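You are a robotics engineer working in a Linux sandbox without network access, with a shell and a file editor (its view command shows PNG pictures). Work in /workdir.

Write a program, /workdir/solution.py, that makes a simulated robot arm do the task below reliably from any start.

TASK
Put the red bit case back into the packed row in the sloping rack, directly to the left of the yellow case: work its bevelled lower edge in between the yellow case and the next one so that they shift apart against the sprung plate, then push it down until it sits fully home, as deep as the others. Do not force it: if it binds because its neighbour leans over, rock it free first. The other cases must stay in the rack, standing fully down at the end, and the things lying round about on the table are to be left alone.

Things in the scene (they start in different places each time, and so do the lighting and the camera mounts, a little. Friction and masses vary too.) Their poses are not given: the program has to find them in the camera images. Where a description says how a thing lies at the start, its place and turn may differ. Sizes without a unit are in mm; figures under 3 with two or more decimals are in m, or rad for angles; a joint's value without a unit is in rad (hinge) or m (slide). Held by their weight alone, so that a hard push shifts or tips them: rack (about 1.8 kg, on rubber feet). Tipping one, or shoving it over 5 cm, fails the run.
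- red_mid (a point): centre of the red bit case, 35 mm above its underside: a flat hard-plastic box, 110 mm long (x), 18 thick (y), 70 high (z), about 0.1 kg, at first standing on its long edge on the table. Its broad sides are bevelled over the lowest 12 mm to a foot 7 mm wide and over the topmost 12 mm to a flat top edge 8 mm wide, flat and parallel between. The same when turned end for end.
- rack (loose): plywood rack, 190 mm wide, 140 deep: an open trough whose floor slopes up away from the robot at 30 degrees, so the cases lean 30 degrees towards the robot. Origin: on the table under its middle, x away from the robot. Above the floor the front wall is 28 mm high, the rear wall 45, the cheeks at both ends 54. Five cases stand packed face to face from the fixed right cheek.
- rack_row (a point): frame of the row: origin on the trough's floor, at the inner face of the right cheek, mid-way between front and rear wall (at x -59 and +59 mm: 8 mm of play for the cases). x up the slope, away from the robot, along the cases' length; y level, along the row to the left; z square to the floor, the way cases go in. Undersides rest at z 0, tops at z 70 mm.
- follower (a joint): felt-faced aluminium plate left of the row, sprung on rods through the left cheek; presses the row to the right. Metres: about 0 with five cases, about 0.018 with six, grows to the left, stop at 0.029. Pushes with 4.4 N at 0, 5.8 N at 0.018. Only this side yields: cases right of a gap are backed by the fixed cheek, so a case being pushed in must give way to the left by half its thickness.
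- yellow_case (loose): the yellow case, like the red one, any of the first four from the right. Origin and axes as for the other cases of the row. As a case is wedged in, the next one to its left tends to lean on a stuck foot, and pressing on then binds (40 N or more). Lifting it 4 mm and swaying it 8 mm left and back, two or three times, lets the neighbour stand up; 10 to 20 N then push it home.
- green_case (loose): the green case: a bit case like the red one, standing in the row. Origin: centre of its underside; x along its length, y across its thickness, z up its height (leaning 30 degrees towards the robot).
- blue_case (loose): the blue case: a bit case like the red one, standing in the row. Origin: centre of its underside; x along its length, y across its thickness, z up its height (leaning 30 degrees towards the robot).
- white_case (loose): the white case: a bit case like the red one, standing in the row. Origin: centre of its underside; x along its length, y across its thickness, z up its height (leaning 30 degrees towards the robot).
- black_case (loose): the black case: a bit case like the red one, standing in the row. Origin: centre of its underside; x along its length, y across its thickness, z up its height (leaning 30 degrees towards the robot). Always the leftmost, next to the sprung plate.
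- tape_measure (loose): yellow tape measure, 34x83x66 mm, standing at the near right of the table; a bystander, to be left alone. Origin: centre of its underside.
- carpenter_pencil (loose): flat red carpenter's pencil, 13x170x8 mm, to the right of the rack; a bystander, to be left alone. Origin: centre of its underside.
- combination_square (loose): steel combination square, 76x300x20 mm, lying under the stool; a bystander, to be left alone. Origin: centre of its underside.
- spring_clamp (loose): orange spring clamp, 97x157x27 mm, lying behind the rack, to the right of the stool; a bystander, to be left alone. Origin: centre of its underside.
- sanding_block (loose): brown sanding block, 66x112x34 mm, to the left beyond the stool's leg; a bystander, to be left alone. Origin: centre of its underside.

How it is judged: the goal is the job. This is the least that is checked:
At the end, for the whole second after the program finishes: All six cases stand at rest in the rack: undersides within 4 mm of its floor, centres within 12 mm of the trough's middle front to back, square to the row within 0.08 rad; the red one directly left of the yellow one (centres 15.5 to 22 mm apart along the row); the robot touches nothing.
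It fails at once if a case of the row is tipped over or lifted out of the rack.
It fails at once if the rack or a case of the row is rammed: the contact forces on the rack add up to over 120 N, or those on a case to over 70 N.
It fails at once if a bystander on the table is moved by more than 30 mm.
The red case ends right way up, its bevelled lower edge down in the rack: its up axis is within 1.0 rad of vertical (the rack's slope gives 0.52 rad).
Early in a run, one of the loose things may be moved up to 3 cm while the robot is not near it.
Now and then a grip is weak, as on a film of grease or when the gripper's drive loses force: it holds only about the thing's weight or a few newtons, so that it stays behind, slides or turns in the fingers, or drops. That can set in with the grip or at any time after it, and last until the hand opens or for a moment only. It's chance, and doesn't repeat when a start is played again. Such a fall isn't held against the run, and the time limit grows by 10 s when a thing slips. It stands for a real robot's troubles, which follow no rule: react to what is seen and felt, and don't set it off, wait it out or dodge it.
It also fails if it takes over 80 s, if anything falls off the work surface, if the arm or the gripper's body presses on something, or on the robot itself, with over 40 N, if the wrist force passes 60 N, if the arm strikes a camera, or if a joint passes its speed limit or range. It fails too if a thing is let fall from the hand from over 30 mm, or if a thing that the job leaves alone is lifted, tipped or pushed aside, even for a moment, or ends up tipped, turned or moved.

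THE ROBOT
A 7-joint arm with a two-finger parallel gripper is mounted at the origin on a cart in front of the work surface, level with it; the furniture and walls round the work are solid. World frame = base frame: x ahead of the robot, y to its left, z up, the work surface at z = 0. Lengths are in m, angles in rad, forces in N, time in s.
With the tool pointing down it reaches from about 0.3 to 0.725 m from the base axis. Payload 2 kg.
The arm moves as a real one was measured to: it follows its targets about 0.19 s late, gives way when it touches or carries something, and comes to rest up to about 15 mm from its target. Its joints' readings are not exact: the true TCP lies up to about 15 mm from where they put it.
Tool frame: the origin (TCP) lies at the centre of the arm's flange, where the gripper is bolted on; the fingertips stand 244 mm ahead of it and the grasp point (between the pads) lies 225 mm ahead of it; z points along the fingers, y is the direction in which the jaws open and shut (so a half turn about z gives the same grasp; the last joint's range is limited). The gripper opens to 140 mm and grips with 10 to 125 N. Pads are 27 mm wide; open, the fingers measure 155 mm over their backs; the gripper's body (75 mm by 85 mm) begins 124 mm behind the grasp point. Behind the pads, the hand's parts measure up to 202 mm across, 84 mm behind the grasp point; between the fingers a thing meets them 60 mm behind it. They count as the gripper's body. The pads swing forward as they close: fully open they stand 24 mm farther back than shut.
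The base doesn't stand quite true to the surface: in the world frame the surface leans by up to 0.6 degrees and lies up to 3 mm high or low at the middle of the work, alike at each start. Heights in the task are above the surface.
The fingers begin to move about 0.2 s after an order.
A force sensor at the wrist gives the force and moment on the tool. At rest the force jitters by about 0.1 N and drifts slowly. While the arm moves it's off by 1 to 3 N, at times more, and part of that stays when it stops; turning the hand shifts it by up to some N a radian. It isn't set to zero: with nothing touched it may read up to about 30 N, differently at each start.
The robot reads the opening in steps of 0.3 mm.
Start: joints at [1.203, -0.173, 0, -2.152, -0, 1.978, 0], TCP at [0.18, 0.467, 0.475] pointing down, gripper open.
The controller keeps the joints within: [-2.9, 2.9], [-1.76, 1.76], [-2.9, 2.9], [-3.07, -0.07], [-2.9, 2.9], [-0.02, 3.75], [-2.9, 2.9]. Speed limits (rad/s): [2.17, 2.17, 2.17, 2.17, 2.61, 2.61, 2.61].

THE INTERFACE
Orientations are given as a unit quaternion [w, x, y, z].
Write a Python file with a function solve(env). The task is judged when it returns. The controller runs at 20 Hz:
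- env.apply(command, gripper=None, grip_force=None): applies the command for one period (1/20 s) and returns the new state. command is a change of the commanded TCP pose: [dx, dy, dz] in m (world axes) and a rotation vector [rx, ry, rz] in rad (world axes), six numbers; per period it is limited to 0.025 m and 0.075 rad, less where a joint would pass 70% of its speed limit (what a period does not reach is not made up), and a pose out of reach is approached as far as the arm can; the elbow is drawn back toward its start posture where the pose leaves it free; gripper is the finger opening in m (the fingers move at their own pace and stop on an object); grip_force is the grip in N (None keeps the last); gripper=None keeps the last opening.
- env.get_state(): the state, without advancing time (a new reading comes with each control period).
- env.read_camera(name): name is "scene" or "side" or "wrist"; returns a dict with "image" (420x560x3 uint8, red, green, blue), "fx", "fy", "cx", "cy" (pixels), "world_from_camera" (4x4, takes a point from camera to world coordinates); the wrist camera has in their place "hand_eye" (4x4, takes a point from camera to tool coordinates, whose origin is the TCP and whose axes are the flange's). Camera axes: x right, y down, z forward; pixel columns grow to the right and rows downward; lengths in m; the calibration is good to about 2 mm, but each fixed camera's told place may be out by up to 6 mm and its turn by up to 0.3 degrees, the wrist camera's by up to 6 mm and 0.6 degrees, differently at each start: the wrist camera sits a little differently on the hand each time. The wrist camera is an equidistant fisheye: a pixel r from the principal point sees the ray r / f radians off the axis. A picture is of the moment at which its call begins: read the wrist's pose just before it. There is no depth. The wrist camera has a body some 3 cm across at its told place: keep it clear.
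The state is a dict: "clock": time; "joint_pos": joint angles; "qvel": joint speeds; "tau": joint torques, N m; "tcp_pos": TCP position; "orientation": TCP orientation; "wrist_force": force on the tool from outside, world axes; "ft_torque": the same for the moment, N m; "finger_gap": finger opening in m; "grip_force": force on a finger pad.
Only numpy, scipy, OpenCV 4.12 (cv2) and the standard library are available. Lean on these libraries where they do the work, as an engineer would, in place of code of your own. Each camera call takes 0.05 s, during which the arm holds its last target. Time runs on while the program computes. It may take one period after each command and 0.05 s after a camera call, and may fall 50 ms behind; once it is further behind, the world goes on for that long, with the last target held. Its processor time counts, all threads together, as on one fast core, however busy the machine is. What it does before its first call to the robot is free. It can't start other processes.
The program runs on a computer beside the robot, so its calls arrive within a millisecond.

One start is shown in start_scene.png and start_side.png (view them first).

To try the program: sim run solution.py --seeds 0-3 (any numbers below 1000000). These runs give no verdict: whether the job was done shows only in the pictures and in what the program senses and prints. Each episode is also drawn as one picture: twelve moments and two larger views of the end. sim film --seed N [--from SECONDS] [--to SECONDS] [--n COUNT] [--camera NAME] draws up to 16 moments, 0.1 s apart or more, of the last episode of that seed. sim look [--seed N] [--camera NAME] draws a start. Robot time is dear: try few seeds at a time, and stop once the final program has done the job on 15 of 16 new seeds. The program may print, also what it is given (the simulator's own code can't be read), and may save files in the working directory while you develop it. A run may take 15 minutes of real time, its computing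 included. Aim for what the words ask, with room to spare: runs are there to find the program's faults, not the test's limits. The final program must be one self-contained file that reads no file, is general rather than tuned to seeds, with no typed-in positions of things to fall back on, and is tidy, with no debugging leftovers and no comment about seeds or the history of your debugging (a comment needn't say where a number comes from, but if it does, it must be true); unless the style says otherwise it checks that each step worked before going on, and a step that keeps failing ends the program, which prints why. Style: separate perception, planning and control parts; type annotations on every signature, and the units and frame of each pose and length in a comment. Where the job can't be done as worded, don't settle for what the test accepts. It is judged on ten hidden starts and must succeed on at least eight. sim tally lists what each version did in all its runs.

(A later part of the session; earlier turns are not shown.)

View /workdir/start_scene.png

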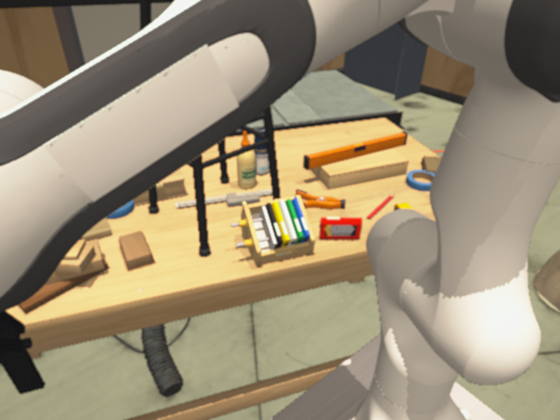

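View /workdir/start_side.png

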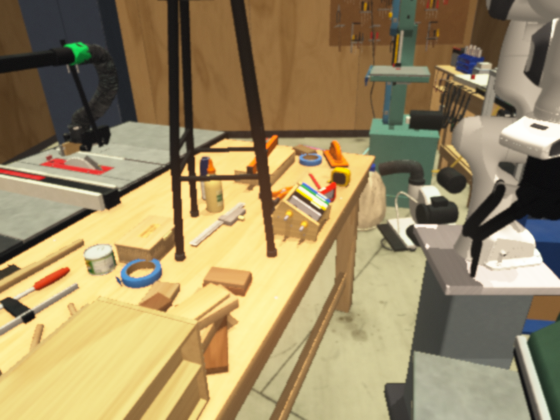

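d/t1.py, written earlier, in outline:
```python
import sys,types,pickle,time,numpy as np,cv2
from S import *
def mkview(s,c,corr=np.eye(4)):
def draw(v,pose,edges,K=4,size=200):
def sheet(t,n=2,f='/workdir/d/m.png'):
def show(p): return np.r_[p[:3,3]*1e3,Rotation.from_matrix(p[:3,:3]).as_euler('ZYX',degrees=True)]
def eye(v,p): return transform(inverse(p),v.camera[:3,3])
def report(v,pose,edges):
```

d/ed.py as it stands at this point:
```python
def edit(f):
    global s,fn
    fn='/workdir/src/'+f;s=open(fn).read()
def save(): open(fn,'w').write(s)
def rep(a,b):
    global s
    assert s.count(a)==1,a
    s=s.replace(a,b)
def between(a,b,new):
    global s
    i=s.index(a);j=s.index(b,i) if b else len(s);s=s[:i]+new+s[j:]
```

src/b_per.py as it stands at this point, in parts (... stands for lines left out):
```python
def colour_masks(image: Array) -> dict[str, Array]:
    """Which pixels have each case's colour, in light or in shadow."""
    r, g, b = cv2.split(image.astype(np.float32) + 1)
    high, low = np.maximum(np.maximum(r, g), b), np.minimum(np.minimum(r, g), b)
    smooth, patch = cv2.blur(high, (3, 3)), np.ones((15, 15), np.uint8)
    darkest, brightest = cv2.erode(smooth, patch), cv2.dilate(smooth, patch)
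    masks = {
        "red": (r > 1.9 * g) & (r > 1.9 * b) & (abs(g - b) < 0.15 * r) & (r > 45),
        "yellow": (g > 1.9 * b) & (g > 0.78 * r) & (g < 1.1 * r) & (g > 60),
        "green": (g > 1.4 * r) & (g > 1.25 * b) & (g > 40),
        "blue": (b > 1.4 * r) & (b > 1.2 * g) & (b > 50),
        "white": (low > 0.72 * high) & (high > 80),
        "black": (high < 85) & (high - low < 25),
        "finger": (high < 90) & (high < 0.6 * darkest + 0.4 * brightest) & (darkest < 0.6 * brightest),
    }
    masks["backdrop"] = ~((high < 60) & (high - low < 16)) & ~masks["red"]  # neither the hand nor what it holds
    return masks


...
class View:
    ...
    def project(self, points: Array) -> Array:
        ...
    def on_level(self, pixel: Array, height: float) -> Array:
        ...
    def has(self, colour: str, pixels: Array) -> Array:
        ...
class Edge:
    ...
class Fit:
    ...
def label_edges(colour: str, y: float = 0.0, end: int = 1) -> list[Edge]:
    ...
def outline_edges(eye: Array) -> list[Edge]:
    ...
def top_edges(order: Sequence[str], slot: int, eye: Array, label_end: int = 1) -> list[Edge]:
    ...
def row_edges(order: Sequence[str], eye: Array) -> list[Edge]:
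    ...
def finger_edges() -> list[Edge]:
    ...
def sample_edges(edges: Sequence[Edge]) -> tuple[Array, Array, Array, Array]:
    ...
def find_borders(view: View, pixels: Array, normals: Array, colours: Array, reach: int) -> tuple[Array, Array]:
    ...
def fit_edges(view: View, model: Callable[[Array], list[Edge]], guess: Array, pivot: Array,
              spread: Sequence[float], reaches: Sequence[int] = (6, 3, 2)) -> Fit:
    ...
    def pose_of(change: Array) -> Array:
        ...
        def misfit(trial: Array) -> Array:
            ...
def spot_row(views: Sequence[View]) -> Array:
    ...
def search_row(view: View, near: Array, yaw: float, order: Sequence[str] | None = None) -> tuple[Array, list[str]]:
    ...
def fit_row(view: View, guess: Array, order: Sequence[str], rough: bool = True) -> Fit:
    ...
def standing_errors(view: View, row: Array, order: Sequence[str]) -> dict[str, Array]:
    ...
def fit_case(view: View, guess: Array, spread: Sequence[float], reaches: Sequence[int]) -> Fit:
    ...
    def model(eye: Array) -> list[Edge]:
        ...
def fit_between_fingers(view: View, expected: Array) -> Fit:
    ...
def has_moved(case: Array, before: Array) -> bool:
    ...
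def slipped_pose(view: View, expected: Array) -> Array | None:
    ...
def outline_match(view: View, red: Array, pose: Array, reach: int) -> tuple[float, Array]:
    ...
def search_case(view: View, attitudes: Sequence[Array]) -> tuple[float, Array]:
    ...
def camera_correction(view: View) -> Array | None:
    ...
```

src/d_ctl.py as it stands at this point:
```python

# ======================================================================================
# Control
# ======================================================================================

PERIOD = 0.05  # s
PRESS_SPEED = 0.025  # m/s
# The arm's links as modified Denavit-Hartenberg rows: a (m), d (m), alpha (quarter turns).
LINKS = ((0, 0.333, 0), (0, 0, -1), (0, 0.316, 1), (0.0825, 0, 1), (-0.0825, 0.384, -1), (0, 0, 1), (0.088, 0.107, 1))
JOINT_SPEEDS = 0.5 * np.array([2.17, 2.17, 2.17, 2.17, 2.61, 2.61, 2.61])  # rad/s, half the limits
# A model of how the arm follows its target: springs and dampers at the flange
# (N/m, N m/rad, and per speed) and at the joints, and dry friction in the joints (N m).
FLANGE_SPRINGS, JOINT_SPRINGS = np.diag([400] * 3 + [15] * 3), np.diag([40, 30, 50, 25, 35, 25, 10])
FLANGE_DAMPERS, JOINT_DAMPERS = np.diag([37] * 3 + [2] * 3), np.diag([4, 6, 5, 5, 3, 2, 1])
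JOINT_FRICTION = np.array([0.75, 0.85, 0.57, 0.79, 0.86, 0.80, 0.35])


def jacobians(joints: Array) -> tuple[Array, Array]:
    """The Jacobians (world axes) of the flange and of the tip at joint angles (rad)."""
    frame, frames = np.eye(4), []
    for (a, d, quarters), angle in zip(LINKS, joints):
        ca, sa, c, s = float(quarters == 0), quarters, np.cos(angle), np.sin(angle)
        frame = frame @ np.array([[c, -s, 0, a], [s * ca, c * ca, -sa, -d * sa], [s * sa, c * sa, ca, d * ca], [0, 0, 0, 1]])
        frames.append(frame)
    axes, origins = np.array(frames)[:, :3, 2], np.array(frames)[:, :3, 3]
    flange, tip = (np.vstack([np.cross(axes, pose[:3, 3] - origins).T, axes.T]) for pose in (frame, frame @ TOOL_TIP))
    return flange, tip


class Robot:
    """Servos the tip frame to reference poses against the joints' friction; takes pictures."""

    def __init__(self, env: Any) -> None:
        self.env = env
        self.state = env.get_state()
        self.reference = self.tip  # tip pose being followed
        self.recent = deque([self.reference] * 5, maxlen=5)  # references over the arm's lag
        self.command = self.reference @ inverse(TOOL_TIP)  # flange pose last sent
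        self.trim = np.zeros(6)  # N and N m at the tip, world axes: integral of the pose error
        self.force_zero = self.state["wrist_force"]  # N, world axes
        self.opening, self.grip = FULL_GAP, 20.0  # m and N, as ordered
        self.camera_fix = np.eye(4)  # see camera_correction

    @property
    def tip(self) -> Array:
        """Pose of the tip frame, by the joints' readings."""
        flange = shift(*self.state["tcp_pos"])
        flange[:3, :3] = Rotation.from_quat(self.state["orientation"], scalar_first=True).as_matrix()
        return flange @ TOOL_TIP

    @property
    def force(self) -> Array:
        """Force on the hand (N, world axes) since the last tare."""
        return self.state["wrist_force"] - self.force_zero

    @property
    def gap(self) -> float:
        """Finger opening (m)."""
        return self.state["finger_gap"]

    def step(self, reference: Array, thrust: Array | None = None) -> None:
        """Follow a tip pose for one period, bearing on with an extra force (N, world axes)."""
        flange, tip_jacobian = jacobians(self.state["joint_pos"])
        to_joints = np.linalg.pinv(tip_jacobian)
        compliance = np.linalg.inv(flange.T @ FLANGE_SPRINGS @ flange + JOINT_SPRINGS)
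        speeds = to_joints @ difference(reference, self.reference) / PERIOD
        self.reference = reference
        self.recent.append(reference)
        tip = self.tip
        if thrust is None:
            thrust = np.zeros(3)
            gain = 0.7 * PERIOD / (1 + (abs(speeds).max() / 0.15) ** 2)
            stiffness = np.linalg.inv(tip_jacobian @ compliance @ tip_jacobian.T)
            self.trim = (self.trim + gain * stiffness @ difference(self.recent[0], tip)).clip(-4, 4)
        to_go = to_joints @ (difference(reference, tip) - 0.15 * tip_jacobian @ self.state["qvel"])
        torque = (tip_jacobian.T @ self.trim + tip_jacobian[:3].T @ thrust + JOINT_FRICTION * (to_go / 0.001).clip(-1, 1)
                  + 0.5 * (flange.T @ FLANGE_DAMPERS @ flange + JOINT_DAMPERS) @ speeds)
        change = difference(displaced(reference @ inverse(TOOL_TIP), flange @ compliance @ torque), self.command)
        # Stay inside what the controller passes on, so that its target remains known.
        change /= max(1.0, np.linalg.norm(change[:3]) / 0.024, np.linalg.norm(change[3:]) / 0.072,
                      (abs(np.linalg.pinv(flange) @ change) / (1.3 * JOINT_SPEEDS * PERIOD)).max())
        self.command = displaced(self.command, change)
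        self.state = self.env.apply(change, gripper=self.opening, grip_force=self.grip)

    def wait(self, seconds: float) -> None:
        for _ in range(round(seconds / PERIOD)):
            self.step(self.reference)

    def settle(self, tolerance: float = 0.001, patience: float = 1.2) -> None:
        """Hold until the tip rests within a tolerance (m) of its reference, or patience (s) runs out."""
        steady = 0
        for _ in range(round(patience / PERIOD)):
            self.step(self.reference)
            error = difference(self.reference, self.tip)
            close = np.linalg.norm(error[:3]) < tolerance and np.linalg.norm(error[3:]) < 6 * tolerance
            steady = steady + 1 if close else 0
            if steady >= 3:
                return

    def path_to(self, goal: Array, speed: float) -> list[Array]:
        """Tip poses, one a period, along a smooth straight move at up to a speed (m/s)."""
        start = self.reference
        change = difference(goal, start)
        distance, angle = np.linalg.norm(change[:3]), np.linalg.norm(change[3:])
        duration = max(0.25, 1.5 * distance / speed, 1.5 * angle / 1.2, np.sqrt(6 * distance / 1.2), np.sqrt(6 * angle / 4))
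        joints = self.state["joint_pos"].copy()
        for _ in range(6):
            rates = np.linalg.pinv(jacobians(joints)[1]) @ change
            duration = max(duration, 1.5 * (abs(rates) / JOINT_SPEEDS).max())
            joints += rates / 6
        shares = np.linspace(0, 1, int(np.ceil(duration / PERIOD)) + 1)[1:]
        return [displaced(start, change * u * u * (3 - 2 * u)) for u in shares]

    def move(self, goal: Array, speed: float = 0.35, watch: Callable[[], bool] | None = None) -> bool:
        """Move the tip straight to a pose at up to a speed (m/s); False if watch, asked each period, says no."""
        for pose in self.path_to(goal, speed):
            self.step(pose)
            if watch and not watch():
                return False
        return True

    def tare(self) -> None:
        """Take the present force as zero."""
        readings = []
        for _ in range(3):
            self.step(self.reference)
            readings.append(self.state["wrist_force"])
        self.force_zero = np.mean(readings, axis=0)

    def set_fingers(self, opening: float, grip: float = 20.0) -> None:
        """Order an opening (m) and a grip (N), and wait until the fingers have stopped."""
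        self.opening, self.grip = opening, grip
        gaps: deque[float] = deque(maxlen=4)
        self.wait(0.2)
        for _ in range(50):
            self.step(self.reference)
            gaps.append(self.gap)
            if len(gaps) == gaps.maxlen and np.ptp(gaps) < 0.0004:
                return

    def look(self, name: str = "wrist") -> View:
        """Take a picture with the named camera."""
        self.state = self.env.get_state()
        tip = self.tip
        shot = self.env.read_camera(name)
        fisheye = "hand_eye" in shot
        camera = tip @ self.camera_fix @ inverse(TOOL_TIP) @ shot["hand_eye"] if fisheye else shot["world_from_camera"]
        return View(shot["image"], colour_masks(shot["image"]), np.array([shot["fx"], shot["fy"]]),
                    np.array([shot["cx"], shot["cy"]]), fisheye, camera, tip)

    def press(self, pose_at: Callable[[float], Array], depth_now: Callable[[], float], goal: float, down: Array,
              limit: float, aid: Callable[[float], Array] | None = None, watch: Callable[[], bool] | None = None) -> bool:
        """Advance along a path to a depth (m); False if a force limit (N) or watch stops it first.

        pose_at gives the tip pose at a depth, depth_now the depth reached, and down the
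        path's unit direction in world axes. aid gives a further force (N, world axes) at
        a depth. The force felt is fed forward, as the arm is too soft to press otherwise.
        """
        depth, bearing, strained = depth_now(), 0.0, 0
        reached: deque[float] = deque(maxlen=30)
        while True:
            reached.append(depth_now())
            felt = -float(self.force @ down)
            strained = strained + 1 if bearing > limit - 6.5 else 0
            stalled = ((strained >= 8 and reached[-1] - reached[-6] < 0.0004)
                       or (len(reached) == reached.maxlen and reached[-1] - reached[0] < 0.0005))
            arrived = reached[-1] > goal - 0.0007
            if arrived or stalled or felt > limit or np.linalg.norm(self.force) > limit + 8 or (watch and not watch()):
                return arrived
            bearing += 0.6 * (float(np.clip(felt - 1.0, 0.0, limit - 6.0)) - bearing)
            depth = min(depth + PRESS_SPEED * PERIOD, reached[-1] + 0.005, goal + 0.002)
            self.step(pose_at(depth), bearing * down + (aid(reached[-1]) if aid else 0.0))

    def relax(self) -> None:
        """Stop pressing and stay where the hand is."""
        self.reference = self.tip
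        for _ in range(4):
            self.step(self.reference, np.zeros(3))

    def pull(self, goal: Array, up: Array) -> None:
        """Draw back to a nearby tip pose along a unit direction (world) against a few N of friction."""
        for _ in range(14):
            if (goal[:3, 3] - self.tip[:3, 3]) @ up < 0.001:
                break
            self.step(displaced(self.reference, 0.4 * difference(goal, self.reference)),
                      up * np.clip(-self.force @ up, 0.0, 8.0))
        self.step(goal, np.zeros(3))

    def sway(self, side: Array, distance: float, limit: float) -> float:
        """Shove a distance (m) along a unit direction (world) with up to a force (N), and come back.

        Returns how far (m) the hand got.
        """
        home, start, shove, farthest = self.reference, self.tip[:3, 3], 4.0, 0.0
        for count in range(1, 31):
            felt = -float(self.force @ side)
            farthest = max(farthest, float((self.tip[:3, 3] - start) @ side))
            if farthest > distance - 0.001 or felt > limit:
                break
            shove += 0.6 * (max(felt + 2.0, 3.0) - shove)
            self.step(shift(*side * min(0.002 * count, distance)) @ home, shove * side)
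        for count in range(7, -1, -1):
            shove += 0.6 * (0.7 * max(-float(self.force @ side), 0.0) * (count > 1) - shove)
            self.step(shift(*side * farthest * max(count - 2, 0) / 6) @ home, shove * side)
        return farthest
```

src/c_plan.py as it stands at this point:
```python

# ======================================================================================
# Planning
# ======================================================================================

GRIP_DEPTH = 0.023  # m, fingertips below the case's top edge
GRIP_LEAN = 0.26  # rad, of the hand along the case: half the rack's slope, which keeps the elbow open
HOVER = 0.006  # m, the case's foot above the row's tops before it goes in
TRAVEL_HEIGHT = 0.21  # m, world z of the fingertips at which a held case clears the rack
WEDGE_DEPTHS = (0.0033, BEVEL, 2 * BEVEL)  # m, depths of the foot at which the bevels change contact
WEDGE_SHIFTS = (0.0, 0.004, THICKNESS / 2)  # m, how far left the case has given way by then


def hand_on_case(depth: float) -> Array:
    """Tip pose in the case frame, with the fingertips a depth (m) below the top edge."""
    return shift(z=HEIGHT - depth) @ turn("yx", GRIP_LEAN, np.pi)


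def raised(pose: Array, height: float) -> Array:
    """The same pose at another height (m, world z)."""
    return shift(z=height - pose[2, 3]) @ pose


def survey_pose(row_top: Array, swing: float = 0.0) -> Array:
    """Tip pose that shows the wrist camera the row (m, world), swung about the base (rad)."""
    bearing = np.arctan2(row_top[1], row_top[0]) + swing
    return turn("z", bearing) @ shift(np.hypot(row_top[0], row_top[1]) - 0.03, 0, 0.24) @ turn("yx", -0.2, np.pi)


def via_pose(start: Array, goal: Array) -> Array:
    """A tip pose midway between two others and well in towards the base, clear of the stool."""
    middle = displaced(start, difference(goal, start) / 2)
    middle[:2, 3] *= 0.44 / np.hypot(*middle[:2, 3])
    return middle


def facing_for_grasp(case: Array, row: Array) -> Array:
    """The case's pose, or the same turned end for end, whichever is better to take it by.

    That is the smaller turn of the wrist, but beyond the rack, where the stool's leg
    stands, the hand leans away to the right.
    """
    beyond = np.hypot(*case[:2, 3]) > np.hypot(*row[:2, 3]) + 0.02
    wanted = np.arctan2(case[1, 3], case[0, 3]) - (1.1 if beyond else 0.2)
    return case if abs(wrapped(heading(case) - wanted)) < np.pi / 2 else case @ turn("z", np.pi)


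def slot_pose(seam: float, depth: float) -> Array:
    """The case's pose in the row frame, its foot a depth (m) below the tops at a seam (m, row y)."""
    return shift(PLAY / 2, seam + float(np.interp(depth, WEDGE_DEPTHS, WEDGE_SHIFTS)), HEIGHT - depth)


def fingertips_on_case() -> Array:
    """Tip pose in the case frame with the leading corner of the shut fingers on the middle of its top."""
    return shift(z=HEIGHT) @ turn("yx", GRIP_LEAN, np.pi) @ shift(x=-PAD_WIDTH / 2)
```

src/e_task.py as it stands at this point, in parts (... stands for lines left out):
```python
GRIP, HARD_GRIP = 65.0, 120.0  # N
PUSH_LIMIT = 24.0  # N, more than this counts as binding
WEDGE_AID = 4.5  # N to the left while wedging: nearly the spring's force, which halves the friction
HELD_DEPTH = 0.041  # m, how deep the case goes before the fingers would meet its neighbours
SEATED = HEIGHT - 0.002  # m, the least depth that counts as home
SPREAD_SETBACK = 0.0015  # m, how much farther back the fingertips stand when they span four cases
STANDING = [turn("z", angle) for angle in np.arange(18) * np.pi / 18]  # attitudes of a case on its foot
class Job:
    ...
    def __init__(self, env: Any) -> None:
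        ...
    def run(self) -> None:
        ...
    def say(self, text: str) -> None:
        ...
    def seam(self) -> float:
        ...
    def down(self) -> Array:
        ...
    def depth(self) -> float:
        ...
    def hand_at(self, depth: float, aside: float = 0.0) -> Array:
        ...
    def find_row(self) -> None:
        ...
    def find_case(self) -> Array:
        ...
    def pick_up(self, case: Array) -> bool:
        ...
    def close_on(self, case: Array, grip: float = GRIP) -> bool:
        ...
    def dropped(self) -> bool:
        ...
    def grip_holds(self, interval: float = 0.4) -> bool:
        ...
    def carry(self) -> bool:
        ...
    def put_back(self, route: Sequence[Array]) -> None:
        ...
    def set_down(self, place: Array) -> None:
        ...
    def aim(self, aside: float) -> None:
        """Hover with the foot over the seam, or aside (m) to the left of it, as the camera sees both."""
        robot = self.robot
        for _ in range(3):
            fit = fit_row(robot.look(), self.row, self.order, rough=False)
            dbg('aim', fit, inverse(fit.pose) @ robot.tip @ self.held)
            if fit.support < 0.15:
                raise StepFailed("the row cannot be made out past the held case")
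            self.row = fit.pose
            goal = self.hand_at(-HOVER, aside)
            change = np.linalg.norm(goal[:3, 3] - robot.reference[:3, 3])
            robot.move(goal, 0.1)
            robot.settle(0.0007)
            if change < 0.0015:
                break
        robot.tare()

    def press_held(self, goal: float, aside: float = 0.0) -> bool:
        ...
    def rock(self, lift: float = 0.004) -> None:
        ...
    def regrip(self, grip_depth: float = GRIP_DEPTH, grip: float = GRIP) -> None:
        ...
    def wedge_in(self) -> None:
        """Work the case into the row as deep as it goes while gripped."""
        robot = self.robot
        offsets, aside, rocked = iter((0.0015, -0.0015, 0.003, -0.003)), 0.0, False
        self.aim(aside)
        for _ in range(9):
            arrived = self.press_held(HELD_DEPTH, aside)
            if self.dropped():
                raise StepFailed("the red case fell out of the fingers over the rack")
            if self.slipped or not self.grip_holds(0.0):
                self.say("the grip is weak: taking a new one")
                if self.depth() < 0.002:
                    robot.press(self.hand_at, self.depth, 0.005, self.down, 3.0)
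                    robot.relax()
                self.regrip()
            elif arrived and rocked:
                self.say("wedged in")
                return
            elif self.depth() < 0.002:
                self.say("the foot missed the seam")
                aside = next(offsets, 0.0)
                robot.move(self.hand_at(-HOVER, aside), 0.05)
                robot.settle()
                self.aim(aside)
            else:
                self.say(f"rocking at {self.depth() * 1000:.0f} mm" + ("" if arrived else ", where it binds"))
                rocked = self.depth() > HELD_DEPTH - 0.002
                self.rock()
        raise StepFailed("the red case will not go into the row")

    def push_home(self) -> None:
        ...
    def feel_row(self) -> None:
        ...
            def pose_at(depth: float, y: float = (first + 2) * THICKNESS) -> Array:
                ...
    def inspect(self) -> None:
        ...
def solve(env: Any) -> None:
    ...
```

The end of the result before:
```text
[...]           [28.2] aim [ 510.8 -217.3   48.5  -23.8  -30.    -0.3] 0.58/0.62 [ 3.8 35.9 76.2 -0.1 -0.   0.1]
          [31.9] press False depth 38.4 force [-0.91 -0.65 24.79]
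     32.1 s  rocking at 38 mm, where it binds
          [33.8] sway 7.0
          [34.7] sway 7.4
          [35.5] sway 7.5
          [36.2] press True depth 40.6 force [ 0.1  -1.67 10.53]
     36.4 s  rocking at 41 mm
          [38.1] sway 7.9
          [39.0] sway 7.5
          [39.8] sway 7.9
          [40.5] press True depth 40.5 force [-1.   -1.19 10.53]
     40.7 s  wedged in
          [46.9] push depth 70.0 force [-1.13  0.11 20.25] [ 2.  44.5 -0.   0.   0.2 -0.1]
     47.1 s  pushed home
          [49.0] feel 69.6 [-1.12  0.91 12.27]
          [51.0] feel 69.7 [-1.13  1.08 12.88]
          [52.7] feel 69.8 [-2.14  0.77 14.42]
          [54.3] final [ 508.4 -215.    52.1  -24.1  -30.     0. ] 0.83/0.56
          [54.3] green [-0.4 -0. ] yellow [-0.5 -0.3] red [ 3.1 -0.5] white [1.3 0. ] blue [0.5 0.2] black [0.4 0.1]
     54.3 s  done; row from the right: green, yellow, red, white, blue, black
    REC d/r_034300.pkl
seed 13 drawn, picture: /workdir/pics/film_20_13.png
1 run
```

```bash
cd /workdir/d; cat > t6.py <<'E'
from t1 import *
import glob
for f in ('r_047589.pkl','r_109778.pkl','r_034300.pkl','r_072168.pkl','r_038642.pkl','r_030990.pkl'):
  l,V=load(f);v=V[3];near=spot_row([v]);g,o=search_row(v,near,np.arctan2(near[1],near[0]));r0=fit_row(v,g,o).pose;k=o.index('yellow')+1;P=np.array([0,k*.018,.07]);print(f,o)
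  for v in V[3:]:
    c=transform(inverse(r0),v.tip[:3,3]);last=v is V[-1]
    if abs(c[1]-.05)<.04 and (c[2]>.11 or last):
        oo=o[:k]+['red']+o[k:] if last else o
        F=fit_edges(v,lambda e:row_edges(oo,e),r0,P,(.01,.01,.01,.03,.006,.05),(7,4,2,2))
        if F.support>.3: print('  %.1f'%v.t,'tipz %.0f'%(c[2]*1e3),(transform(inverse(r0)@F.pose,P)-P)*1e3,show(F.pose)[3:],round(F.support,2),v.s['joint_pos'][[0,2,4]])
l,V=load('r_073695.pkl');T=[]
for v in V[4:7]:
    im=v.image[...,::-1].copy();m=im//3;m[v.masks['red']]=(0,0,255);T+=[im,m]
sheet(T,2)
E
python3 t6.py
```

View /workdir/d/m.png

```text
r_047589.pkl ['blue', 'white', 'green', 'yellow', 'black']
  3.3 tipz 193 [-0.14  0.17 -0.6 ] [-25.8  -30.09  -1.35] 0.97 [ 0.03 -0.42 -0.22]
  30.0 tipz 155 [-2.29 -0.71 -0.79] [-25.69 -30.18  -1.38] 0.8 [-0.66  0.16  0.08]
  30.4 tipz 166 [-1.38  0.14  0.6 ] [-25.75 -30.09  -0.95] 0.47 [-0.6   0.15  0.07]
  30.9 tipz 172 [-1.06  0.87  0.95] [-25.79 -30.08  -0.88] 0.45 [-0.55  0.14  0.07]
  31.3 tipz 176 [-0.84  1.19  1.33] [-25.84 -30.06  -0.52] 0.45 [-0.52  0.13  0.06]
  31.7 tipz 165 [-0.96  1.86  2.23] [-25.81 -30.05  -0.64] 0.44 [-0.5   0.12  0.05]
  32.1 tipz 157 [-0.97  2.1   2.05] [-25.92 -30.06  -0.4 ] 0.42 [-0.48  0.11  0.04]
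  33.0 tipz 132 [-1.34  2.91  1.75] [-25.86 -30.06  -0.66] 0.47 [-0.46  0.09  0.02]
  33.0 tipz 132 [-1.39  2.98  2.13] [-25.77 -30.05  -0.47] 0.46 [-0.46  0.09  0.02]
  33.7 tipz 126 [-1.4   3.18  2.19] [-25.85 -30.05  -0.31] 0.48 [-0.45  0.08  0.  ]
  34.3 tipz 126 [-1.29  3.17  1.8 ] [-25.97 -30.04  -0.44] 0.5 [-0.44  0.07  0.  ]
  34.7 tipz 121 [-1.37  3.32  1.92] [-25.94 -30.06  -0.58] 0.47 [-0.44  0.07 -0.  ]
  35.1 tipz 119 [-1.62  3.45  1.38] [-25.73 -30.06  -0.9 ] 0.45 [-0.43  0.06 -0.01]
  35.5 tipz 119 [-1.42  3.32  2.05] [-25.75 -30.05  -0.4 ] 0.45 [-0.43  0.06 -0.01]
  36.9 tipz 125 [-1.3   3.21  1.47] [-25.98 -30.05  -0.49] 0.52 [-0.42  0.05 -0.01]
  37.5 tipz 126 [-1.24  3.15  1.34] [-26.05 -30.05  -0.61] 0.52 [-0.41  0.05 -0.01]
  37.9 tipz 120 [-1.51  3.37  1.19] [-25.88 -30.05  -0.86] 0.51 [-0.41  0.04 -0.02]
  38.4 tipz 116 [-1.52  3.55  1.51] [-25.92 -30.03  -0.75] 0.49 [-0.41  0.04 -0.03]
  38.8 tipz 111 [-1.63  3.68  0.44] [-25.89 -30.05  -1.01] 0.52 [-0.4   0.04 -0.03]
  64.7 tipz 107 [-3.13  2.86  3.93] [-26.02 -29.97   1.92] 0.83 [-0.41 -0.   -0.03]
r_109778.pkl ['blue', 'yellow', 'green', 'white', 'black']
  3.0 tipz 202 [0.03 0.14 0.59] [-28.06 -30.16  -2.09] 0.96 [ 0.1  -0.41 -0.27]
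  26.6 tipz 175 [-0.96  0.63  0.52] [-27.56 -30.09  -1.19] 0.44 [-0.52  0.2   0.07]
  27.0 tipz 165 [-2.09  0.72  0.73] [-27.74 -30.08  -1.09] 0.44 [-0.5   0.19  0.05]
  27.4 tipz 158 [-1.49  1.38  1.2 ] [-27.68 -30.07  -1.79] 0.37 [-0.48  0.18  0.04]
  28.4 tipz 131 [-2.11  1.56  0.47] [-27.82 -30.07  -1.03] 0.42 [-0.45  0.15 -0.  ]
  28.4 tipz 131 [-2.12  1.51  0.75] [-27.88 -30.07  -0.81] 0.42 [-0.45  0.15 -0.01]
  29.7 tipz 125 [-2.21  1.79  0.6 ] [-27.77 -30.08  -0.79] 0.44 [-0.42  0.11 -0.03]
  30.8 tipz 125 [-2.24  1.98  0.24] [-27.83 -30.06  -0.68] 0.43 [-0.39  0.09 -0.05]
  31.2 tipz 120 [-2.55  1.93 -0.06] [-27.8  -30.06  -0.57] 0.44 [-0.39  0.08 -0.05]
  31.6 tipz 115 [-2.35  2.15  1.27] [-27.74 -30.08  -0.68] 0.45 [-0.39  0.08 -0.06]
  50.5 tipz 105 [-3.4   2.41 -0.07] [-28.35 -30.11   0.65] 0.93 [-0.31  0.04 -0.11]
r_034300.pkl ['green', 'yellow', 'white', 'blue', 'black']
  3.1 tipz 199 [0.05 0.12 0.38] [-23.92 -30.11  -0.89] 0.99 [ 0.12 -0.41 -0.22]
  24.9 tipz 173 [-1.19 -0.19  0.85] [-23.9  -30.04  -0.94] 0.5 [-0.54  0.17  0.08]
  25.1 tipz 177 [-0.74  0.5   1.85] [-23.79 -30.04  -0.88] 0.58 [-0.5   0.18  0.07]
  25.5 tipz 165 [-0.97  1.06  1.84] [-23.77 -30.03  -0.85] 0.57 [-0.49  0.17  0.07]
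  26.1 tipz 157 [-0.92  1.34  2.11] [-23.67 -30.05  -1.06] 0.58 [-0.46  0.15  0.06]
  27.0 tipz 131 [-1.09  1.87  2.16] [-23.83 -30.02  -0.87] 0.61 [-0.44  0.13  0.02]
  27.1 tipz 131 [-1.13  1.84  1.87] [-23.91 -30.03  -0.55] 0.59 [-0.44  0.13  0.01]
  28.2 tipz 126 [-1.3   2.11  1.36] [-23.78 -30.02  -0.57] 0.58 [-0.41  0.1  -0.  ]
  29.0 tipz 126 [-1.2  2.1  1.9] [-23.76 -30.04  -0.88] 0.61 [-0.39  0.08 -0.02]
  29.4 tipz 121 [-1.25  2.15  1.45] [-23.82 -30.02  -0.5 ] 0.57 [-0.38  0.07 -0.02]
  29.9 tipz 116 [-1.18  2.35  2.34] [-23.71 -30.04  -0.89] 0.62 [-0.38  0.07 -0.03]
  54.3 tipz 106 [-2.05  2.71  5.5 ] [-24.17 -29.91   1.22] 0.83 [-0.3   0.02 -0.07]
r_072168.pkl ['green', 'white', 'yellow', 'blue', 'black']
  3.3 tipz 192 [-0.01 -0.11 -0.01] [-22.14 -30.19  -0.77] 0.93 [ 0.06 -0.42 -0.2 ]
  16.8 tipz 168 [-1.54 -0.25  0.74] [-21.92 -30.13  -1.57] 0.7 [-0.56  0.1   0.06]
  17.2 tipz 174 [-0.9   0.86  1.38] [-21.91 -30.08  -1.3 ] 0.41 [-0.49  0.09  0.02]
  17.4 tipz 176 [-0.74  0.97  1.76] [-21.88 -30.07  -0.79] 0.42 [-0.46  0.08  0.01]
  17.9 tipz 165 [-0.9   1.44  1.9 ] [-21.95 -30.07  -0.25] 0.4 [-0.45  0.07  0.  ]
  18.2 tipz 156 [-1.15  1.83  1.98] [-21.82 -30.06  -1.11] 0.37 [-0.44  0.06 -0.  ]
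  19.1 tipz 132 [-1.71  2.29  1.5 ] [-21.93 -30.08  -1.05] 0.43 [-0.42  0.03  0.01]
  19.2 tipz 132 [-1.65  2.28  1.59] [-21.94 -30.08  -0.99] 0.43 [-0.42  0.03  0.01]
  20.1 tipz 125 [-1.86  2.49  1.33] [-21.87 -30.06  -0.91] 0.45 [-0.41  0.02  0.01]
  20.7 tipz 125 [-1.78  2.47  1.38] [-21.89 -30.06  -0.68] 0.44 [-0.41  0.02  0.01]
  21.1 tipz 121 [-1.88  2.6   1.21] [-21.84 -30.09  -0.6 ] 0.46 [-0.41  0.02  0.01]
  21.6 tipz 116 [-1.92  2.83  2.42] [-21.94 -30.07  -0.69] 0.48 [-0.41  0.03  0.01]
  49.9 tipz 106 [-2.94  2.53  5.29] [-22.48 -30.01   1.65] 0.79 [-0.38 -0.01 -0.  ]
r_038642.pkl ['yellow', 'green', 'blue', 'white', 'black']
  3.4 tipz 201 [-0.06 -0.15 -0.62] [-24.6  -30.17  -0.58] 0.97 [ 0.04 -0.4  -0.22]
  13.5 tipz 164 [-1.37  0.78  1.87] [-24.16 -30.06  -1.31] 0.4 [-0.51  0.08  0.01]
  13.9 tipz 158 [-1.39  0.93  2.41] [-24.17 -30.05  -1.34] 0.39 [-0.5   0.08  0.  ]
  14.8 tipz 132 [-2.09  1.55  2.04] [-24.32 -30.06  -1.  ] 0.43 [-0.5   0.07 -0.01]
  14.8 tipz 132 [-2.08  1.56  1.97] [-24.28 -30.06  -0.96] 0.44 [-0.5   0.07 -0.01]
  15.6 tipz 127 [-2.13  1.75  2.16] [-24.26 -30.07  -1.4 ] 0.45 [-0.49  0.06 -0.02]
  16.1 tipz 127 [-2.06  1.76  2.22] [-24.21 -30.06  -1.37] 0.46 [-0.48  0.06 -0.02]
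  16.6 tipz 121 [-2.28  1.88  1.6 ] [-24.24 -30.05  -1.19] 0.44 [-0.48  0.06 -0.02]
  17.0 tipz 116 [-2.48  2.08  1.46] [-24.37 -30.07  -1.17] 0.46 [-0.48  0.06 -0.03]
  17.4 tipz 111 [-2.56  7.04  1.3 ] [-24.21 -30.06  -1.55] 0.42 [-0.47  0.06 -0.03]
  35.3 tipz 107 [-3.12  2.82  1.28] [-24.69 -30.16  -0.25] 0.98 [-0.37  0.03 -0.08]
r_030990.pkl ['blue', 'white', 'green', 'yellow', 'black']
  3.2 tipz 193 [-0.06  0.08 -0.31] [-23.63 -30.04  -0.69] 0.95 [ 0.01 -0.45 -0.22]
  15.3 tipz 163 [-2.68 -1.37 -1.18] [-23.44 -30.1   -1.06] 0.72 [-0.73  0.13  0.12]
  15.7 tipz 171 [-1.34 -0.14  0.85] [-23.52 -30.03  -0.25] 0.36 [-0.62  0.12  0.1 ]
  16.2 tipz 175 [-0.99  0.74 -0.87] [-23.63 -30.06  -0.39] 0.46 [-0.56  0.11  0.07]
  16.6 tipz 165 [-0.89  1.18 -0.62] [-23.75 -30.04  -0.26] 0.5 [-0.54  0.09  0.07]
  17.0 tipz 157 [-1.18  1.43 -0.32] [-23.61 -30.05   0.03] 0.46 [-0.52  0.08  0.06]
  18.0 tipz 129 [-1.5   2.29  0.87] [-23.51 -30.03  -0.09] 0.48 [-0.51  0.07  0.05]
  18.1 tipz 130 [-1.34  2.2   1.  ] [-23.73 -30.03   0.1 ] 0.47 [-0.51  0.07  0.05]
  18.9 tipz 125 [-1.61  2.32 -0.22] [-23.62 -30.02  -0.3 ] 0.49 [-0.49  0.05  0.04]
  19.5 tipz 125 [-1.57  2.43  0.64] [-23.52 -30.02  -0.07] 0.5 [-0.48  0.05  0.03]
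  19.9 tipz 119 [-1.55  2.47  0.05] [-23.65 -30.04  -0.26] 0.49 [-0.48  0.04  0.03]
  20.3 tipz 115 [-1.59  2.67 -0.48] [-23.63 -30.04  -0.76] 0.47 [-0.48  0.04  0.03]
  40.5 tipz 105 [-3.28  2.5   1.36] [-23.56 -29.98   0.1 ] 0.9 [-0.46 -0.02  0.02]
```

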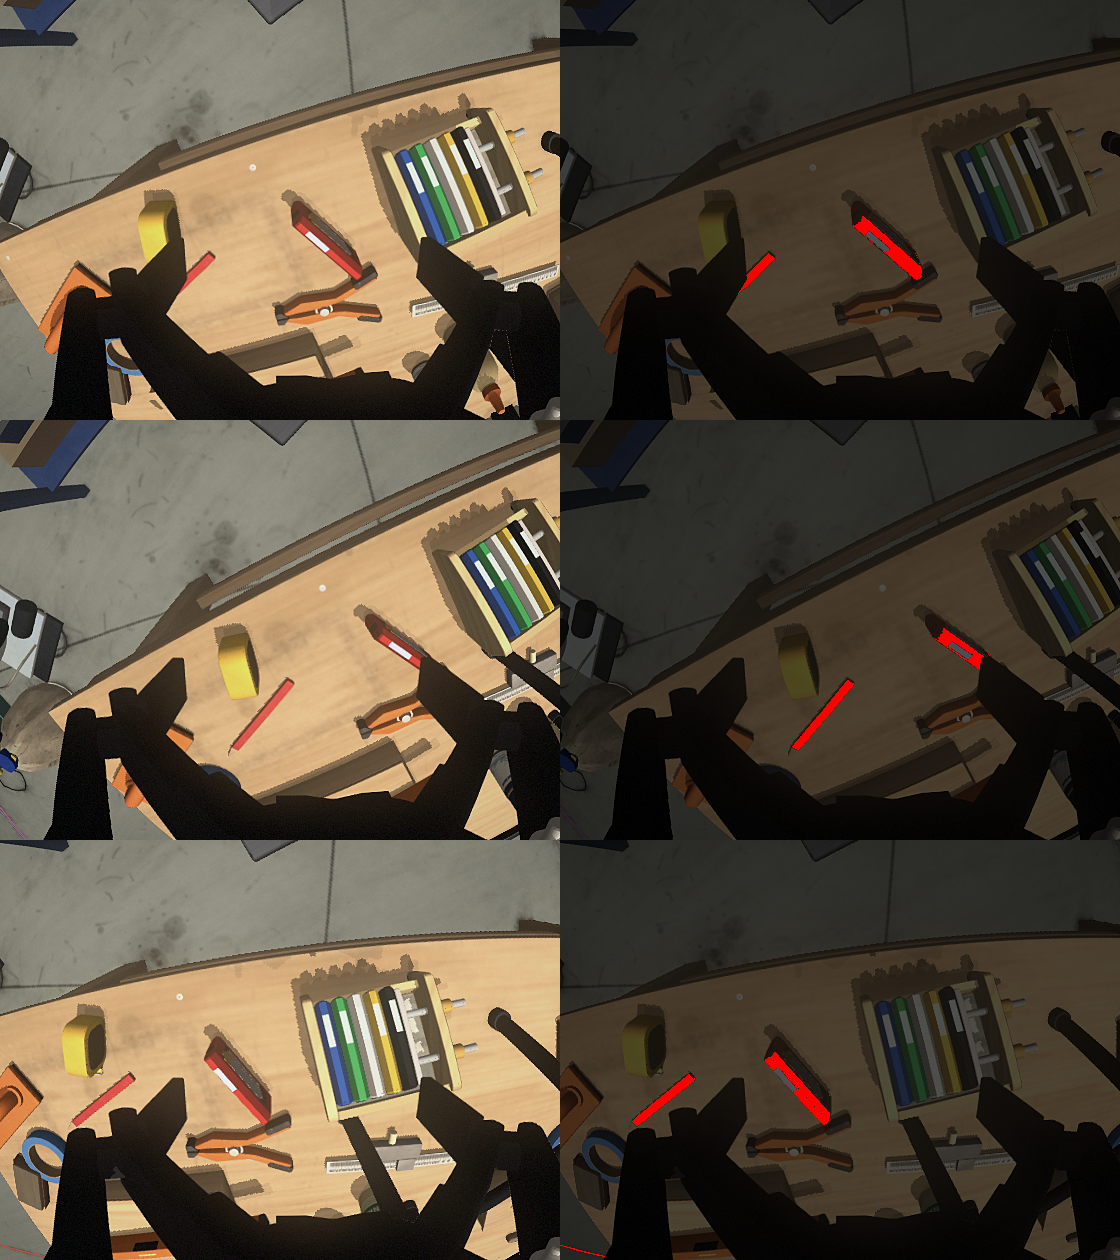

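```bash
cd /workdir/d; cat > t7.py <<'E'
from t1 import *
import glob,os
def tip(s):
    T=shift(*s['tcp_pos']);T[:3,:3]=Rotation.from_quat(s['orientation'],scalar_first=True).as_matrix();return T@TOOL_TIP
for f in sorted(glob.glob('r_*.pkl'),key=os.path.getmtime):
  try:
    l,V=load(f);v=V[3];near=spot_row([v]);g,o=search_row(v,near,np.arctan2(near[1],near[0]));r0=fit_row(v,g,o).pose;k=o.index('yellow')+1
    H=[v for v in V if .012<v.s['finger_gap']<.016];hv=[v for v in H if .1215<transform(inverse(r0),v.tip[:3,3])[2]<.129 and abs(transform(inverse(r0),v.tip[:3,3])[1]-k*.018)<.01][0]
  except Exception as e: continue
  row=fit_row(hv,fit_row(hv,r0,o).pose,o,False).pose
  h=inverse(hv.tip)@fit_case(hv,hv.tip@inverse(shift(z=.0485)@turn('yx',.26,np.pi)),(0.004, 0.002, 0.004, 0.001, 0.01, 0.02), (7, 3, 2)).pose
  S_=[s for c,g,s in l if s['clock']>hv.t];F0=S_[0]['wrist_force'];A=np.array([np.r_[transform(inverse(row),(tip(s)@h)[:3,3])*1e3-[0,k*18,70],(s['wrist_force']-F0)@row[:3,:3]] for s in S_[:90]])
  i=np.argmax(A[:,5]>4);print(f,k,'contact y,z,Fy',A[i,[1,2,4]],A[i+3,[1,2,4]],A[i+6,[1,2,4]],'| at -6:',A[np.argmax(A[:,2]<-6),[1,2,4]],'x',A[i,0].round(1))
l,V=load('r_073695.pkl');print(V[6].image[222:226,232:246].reshape(-1,3)[::4].tolist(),V[6].image[212:222,210:214].reshape(-1,3)[::4].tolist())
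E
python3 t7.py
```

```text
r_021204.pkl 2 contact y,z,Fy [-0.29 -2.68 -0.87] [ 0.01 -2.85 -2.56] [ 0.19 -3.44 -2.28] | at -6: [ 1.45 -6.18 -2.55] x 3.7
r_065939.pkl 1 contact y,z,Fy [ 0.35 -3.71 -1.37] [ 0.47 -3.92 -2.03] [ 0.88 -4.6  -2.86] | at -6: [ 1.7  -6.33 -3.21] x 3.4
r_163218.pkl 4 contact y,z,Fy [ 0.25 -3.26  0.18] [ 0.4  -3.64 -0.82] [ 1.69 -6.12 -1.8 ] | at -6: [ 1.69 -6.12 -1.8 ] x 3.8
r_006747.pkl 2 contact y,z,Fy [ 0.67 -3.19  1.14] [ 0.86 -3.54 -0.36] [ 1.2  -4.04 -0.69] | at -6: [ 2.57 -6.82 -2.63] x 3.7
r_038642.pkl 1 contact y,z,Fy [ 0.44 -3.99 -1.82] [ 0.53 -4.2  -3.09] [ 0.36 -4.35 -1.82] | at -6: [ 1.58 -6.65 -3.22] x 3.3
r_030990.pkl 4 contact y,z,Fy [ 0.99 -2.36 -2.35] [ 0.96 -2.57 -1.28] [ 1.65 -4.18 -1.68] | at -6: [ 2.71 -6.24 -2.76] x 3.5
r_072168.pkl 3 contact y,z,Fy [ 0.1  -2.96  1.27] [ 0.25 -3.04 -0.43] [ 0.47 -3.36 -1.4 ] | at -6: [ 1.77 -6.18 -1.7 ] x 3.5
r_001624.pkl 4 contact y,z,Fy [ 1.09 -2.78 -0.28] [ 1.11 -2.94 -0.35] [ 2.25 -5.05 -1.5 ] | at -6: [ 2.85 -6.62 -0.82] x 2.8
r_109778.pkl 2 contact y,z,Fy [ 0.68 -3.96  0.45] [ 1.05 -4.09 -2.32] [ 1.14 -4.53 -1.45] | at -6: [ 1.82 -6.04 -1.13] x 4.2
r_047589.pkl 4 contact y,z,Fy [-0.93 -1.17 -0.16] [-0.98 -1.27  0.64] [-0.76 -1.38 -1.35] | at -6: [ 1.99 -6.07 -2.37] x 3.9
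r_034300.pkl 2 contact y,z,Fy [-0.11 -2.8   0.91] [ 0.29 -2.89 -2.52] [ 0.28 -3.16 -1.26] | at -6: [ 1.51 -6.38 -0.65] x 4.2
[[94, 84, 72], [93, 82, 71], [91, 59, 46], [137, 111, 83], [96, 86, 74], [97, 87, 76], [97, 59, 44], [93, 83, 72], [96, 85, 74], [89, 79, 67], [131, 104, 77], [96, 83, 72], [105, 93, 84], [93, 79, 71]] [[103, 60, 46], [106, 64, 48], [107, 62, 46], [108, 61, 45], [113, 62, 47], [129, 62, 49], [169, 68, 54], [235, 81, 69], [237, 84, 72], [231, 82, 68]]
```

```bash
cd /workdir/d; python3 - <<'E'
from ed import *
edit('b_per.py')
rep('''(r > 1.9 * g) & (r > 1.9 * b) & (abs(g - b) < 0.15 * r) & (r > 45)''','''(r - g > 24) & (r > 1.4 * g) & (abs(g - b) < np.minimum(0.45 * (r - g), 0.2 * r))''')
save()
edit('d_ctl.py')
rep("            self.step(pose_at(depth), bearing * down + (aid(reached[-1]) if aid else 0.0))",
"            thrust = bearing * down + (aid(reached[-1]) if aid else 0.0)\n            self.step(pose_at(depth), thrust if thrust.any() else None)")
save()
edit('c_plan.py')
rep("WEDGE_SHIFTS = (0.0, 0.004, THICKNESS / 2)  # m, how far left the case has given way by then\n","WEDGE_SHIFTS = (0.0, 0.004, THICKNESS / 2)  # m, how far left the case has given way by then\nLEFT_BIAS = 0.0006  # m, offsets the hand's drift to the right on its way down\n")
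rep("seam + float(","seam + LEFT_BIAS + float(")
save()
edit('e_task.py')
rep("elif self.depth() < 0.002:","elif self.depth() < 0.0045:")
rep("robot.settle(0.0007)","robot.settle(0.0006)")
rep("(0.0015, -0.0015, 0.003, -0.003)","(0.0018, -0.0018, 0.0035, -0.0035)")
rep("rocked = self.depth() > HELD_DEPTH - 0.002","rocked = self.depth() > HELD_DEPTH - 0.005")
save()
E
cat > t8.py <<'E'
from t1 import *
import glob,os,dataclasses
def haze(v,a,c,rad=70,wb=(1,1,1)):
    im=v.image.astype(np.float32);B=cv2.GaussianBlur(im,(0,0),40)*1.05;y,x=np.mgrid[:420,:560];A=(a*np.exp(-((x-c[0])**2+(y-c[1])**2)/2/rad**2))[...,None]
    im=np.clip((im*(1-A)+B*A)*wb,0,255).astype(np.uint8);return dataclasses.replace(v,image=im,masks=colour_masks(im))
ST=[turn("z", a) for a in np.arange(18) * np.pi / 18]
from multiprocessing import Pool
def one(f):
  l,V=load(f)
  if len(V)<6: return ''
  v=V[3];near=spot_row([v]);g,o=search_row(v,near,np.arctan2(near[1],near[0]));r0=fit_row(v,g,o).pose;k=o.index('yellow')+1;P=np.array([0,k*.018,.07])
  H=[v for v in V if .012<v.s['finger_gap']<.016 and .1215<transform(inverse(r0),v.tip[:3,3])[2]<.129 and abs(transform(inverse(r0),v.tip[:3,3])[1]-k*.018)<.01]
  out=f[2:8];c0=None
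  for a,wb in ((0,(1,1,1)),(.25,(1,1,1)),(.4,(1,1,1)),(0,(1.06,1,.88)),(0,(.9,1,1.1))):
    try:
      v=haze(V[3],a,(270,210),wb=wb);n=spot_row([v]);g,oo=search_row(v,n,np.arctan2(n[1],n[0]));F=fit_row(v,g,oo);out+=' | %s%.2f'%('' if oo==o else 'BAD',F.support)
    except StepFailed: out+=' | none'
    v=haze(V[4],a,(290,240),wb=wb);sc,g=search_case(v,ST);F=fit_case(v,g,(0.01, 0.01, 0.008, 0.006, 0.006, 0.1), (8, 5, 3, 2));c0=F.pose if c0 is None else c0
    out+=' c%.2f/%.2f %2.0f'%(sc,F.support,np.linalg.norm(F.pose[:2,3]-c0[:2,3])*1e3)
    if H:
      v=haze(H[0],a,(300,200),wb=wb);F=fit_row(v,fit_row(v,r0,o).pose,o,False);y=transform(inverse(r0)@F.pose,P)[1]
      if a==0 and wb[0]==1:y0=y
      out+=' h%.2f %4.1f'%(F.support,(y-y0)*1e3)
  return out
for x in Pool(4).map(one,sorted(glob.glob('r_*.pkl'),key=os.path.getmtime)): print(x)
E
OMP_NUM_THREADS=1 python3 t8.py
```

```text
multiprocessing.pool.RemoteTraceback: 
"""
Traceback (most recent call last):
  File "/workdir/d/t8.py", line 9, in one
    l,V=load(f)
        ~~~~^^^
  File "/workdir/d/t1.py", line 42, in load
    l,p=pickle.load(open(f,'rb'));fix=camera_correction(mkview(*p[0][1:]));V=[mkview(s,c,fix) for n,s,c in p]
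                                                                              ~~~~~~^^^^^^^^^
  File "/workdir/d/t1.py", line 8, in mkview
    return View(c['image'],colour_masks(c['image']),np.array([c['fx'],c['fy']]),np.array([c['cx'],c['cy']]),fe,T@TOOL_TIP@corr@inverse(TOOL_TIP)@c['hand_eye'] if fe else c['world_from_camera'],T@TOOL_TIP)
                                                                                                               ~~~~~~~~~~^~~~~
ValueError: matmul: Input operand 1 does not have enough dimensions (has 0, gufunc core with signature (n?,k),(k,m?)->(n?,m?) requires 1)
"""

The above exception was the direct cause of the following exception:

Traceback (most recent call last):
  File "/workdir/d/t8.py", line 25, in <module>
    for x in Pool(4).map(one,sorted(glob.glob('r_*.pkl'),key=os.path.getmtime)): print(x)
             ~~~~~~~~~~~^^^^^^^^^^^^^^^^^^^^^^^^^^^^^^^^^^^^^^^^^^^^^^^^^^^^^^^
ValueError: matmul: Input operand 1 does not have enough dimensions (has 0, gufunc core with signature (n?,k),(k,m?)->(n?,m?) requires 1)
```

```bash
cd /workdir/d; rm r_022520.pkl r_021204.pkl; OMP_NUM_THREADS=1 python3 t8.py
```

```text
065939 | 0.98 c0.79/0.87  0 h0.45  0.0 | 0.97 c0.79/0.89  0 h0.41  0.0 | 0.63 c0.79/0.89  0 h0.31 -0.0 | 0.38 c0.80/0.87  0 h0.29 -0.2 | 0.98 c0.80/0.87  0 h0.45 -0.0
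163218 | 0.96 c0.76/0.77  0 h0.50  0.0 | 0.73 c0.51/0.67  0 h0.39 -0.0 | 0.32 c0.45/0.30 111 h0.32 -0.0 | 0.67 c0.78/0.75  0 h0.36  0.1 | 0.94 c0.77/0.76  0 h0.46  0.0
006747 | 1.00 c0.64/0.85  0 h0.47  0.0 | 0.98 c0.65/0.84  0 h0.46  0.0 | 0.59 c0.65/0.84  0 h0.29 -0.0 | 0.75 c0.65/0.84  0 h0.43 -0.1 | 1.00 c0.65/0.85  0 h0.47  0.0
038642 | 0.96 c0.92/0.78  0 h0.45  0.0 | 0.98 c0.92/0.78  0 h0.45  0.1 | 0.70 c0.92/0.77  0 h0.37  0.0 | 0.55 c0.92/0.77  0 h0.36 -0.0 | 0.95 c0.92/0.78  0 h0.45  0.0
030990 | 0.95 c0.88/0.83  0 h0.49  0.0 | 0.96 c0.87/0.80  0 h0.49 -0.0 | 0.64 c0.87/0.77  0 h0.41 -0.0 | 0.23 c0.87/0.83  0 h0.26 -0.0 | 0.93 c0.88/0.83  0 h0.50  0.0
072168 | 0.93 c0.79/0.84  0 h0.45  0.0 | 0.92 c0.80/0.84  0 h0.44  0.0 | 0.74 c0.80/0.83  0 h0.35  0.0 | 0.59 c0.80/0.83  0 h0.36  0.0 | 0.91 c0.80/0.82  0 h0.47  0.0
001624 | 0.78 c0.68/0.73  0 h0.49  0.0 | 0.96 c0.68/0.73  0 h0.49  0.0 | 0.65 c0.67/0.73  0 h0.45  0.1 | 0.30 c0.68/0.73  0 h0.15  0.0 | 0.93 c0.68/0.73  0 h0.51 -0.0
073695 | 0.95 c0.67/0.70  0 | 0.33 c0.55/0.46  2 | none c0.46/0.43  2 | 0.42 c0.59/0.49  2 | 0.72 c0.65/0.63  0
109778 | 0.99 c0.79/0.88  0 h0.44  0.0 | 0.97 c0.80/0.87  0 h0.43  0.0 | 0.77 c0.80/0.87  0 h0.30 -0.1 | 0.90 c0.80/0.88  0 h0.29  0.0 | 0.98 c0.80/0.88  0 h0.44  0.0
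047589 | 0.95 c0.90/0.83  0 h0.48  0.0 | 0.96 c0.90/0.83  0 h0.48 -0.0 | 0.78 c0.89/0.83  0 h0.44 -0.0 | 0.34 c0.91/0.72  0 h0.34  0.1 | 0.96 c0.90/0.83  0 h0.48 -0.0
034300 | 0.99 c0.74/0.79  0 h0.58  0.0 | 0.69 c0.74/0.78  0 h0.41 -0.0 | 0.38 c0.74/0.80  0 h0.21 -0.1 | 0.36 c0.75/0.80  0 h0.30 -0.3 | 0.99 c0.73/0.74  0 h0.61 -0.0
```

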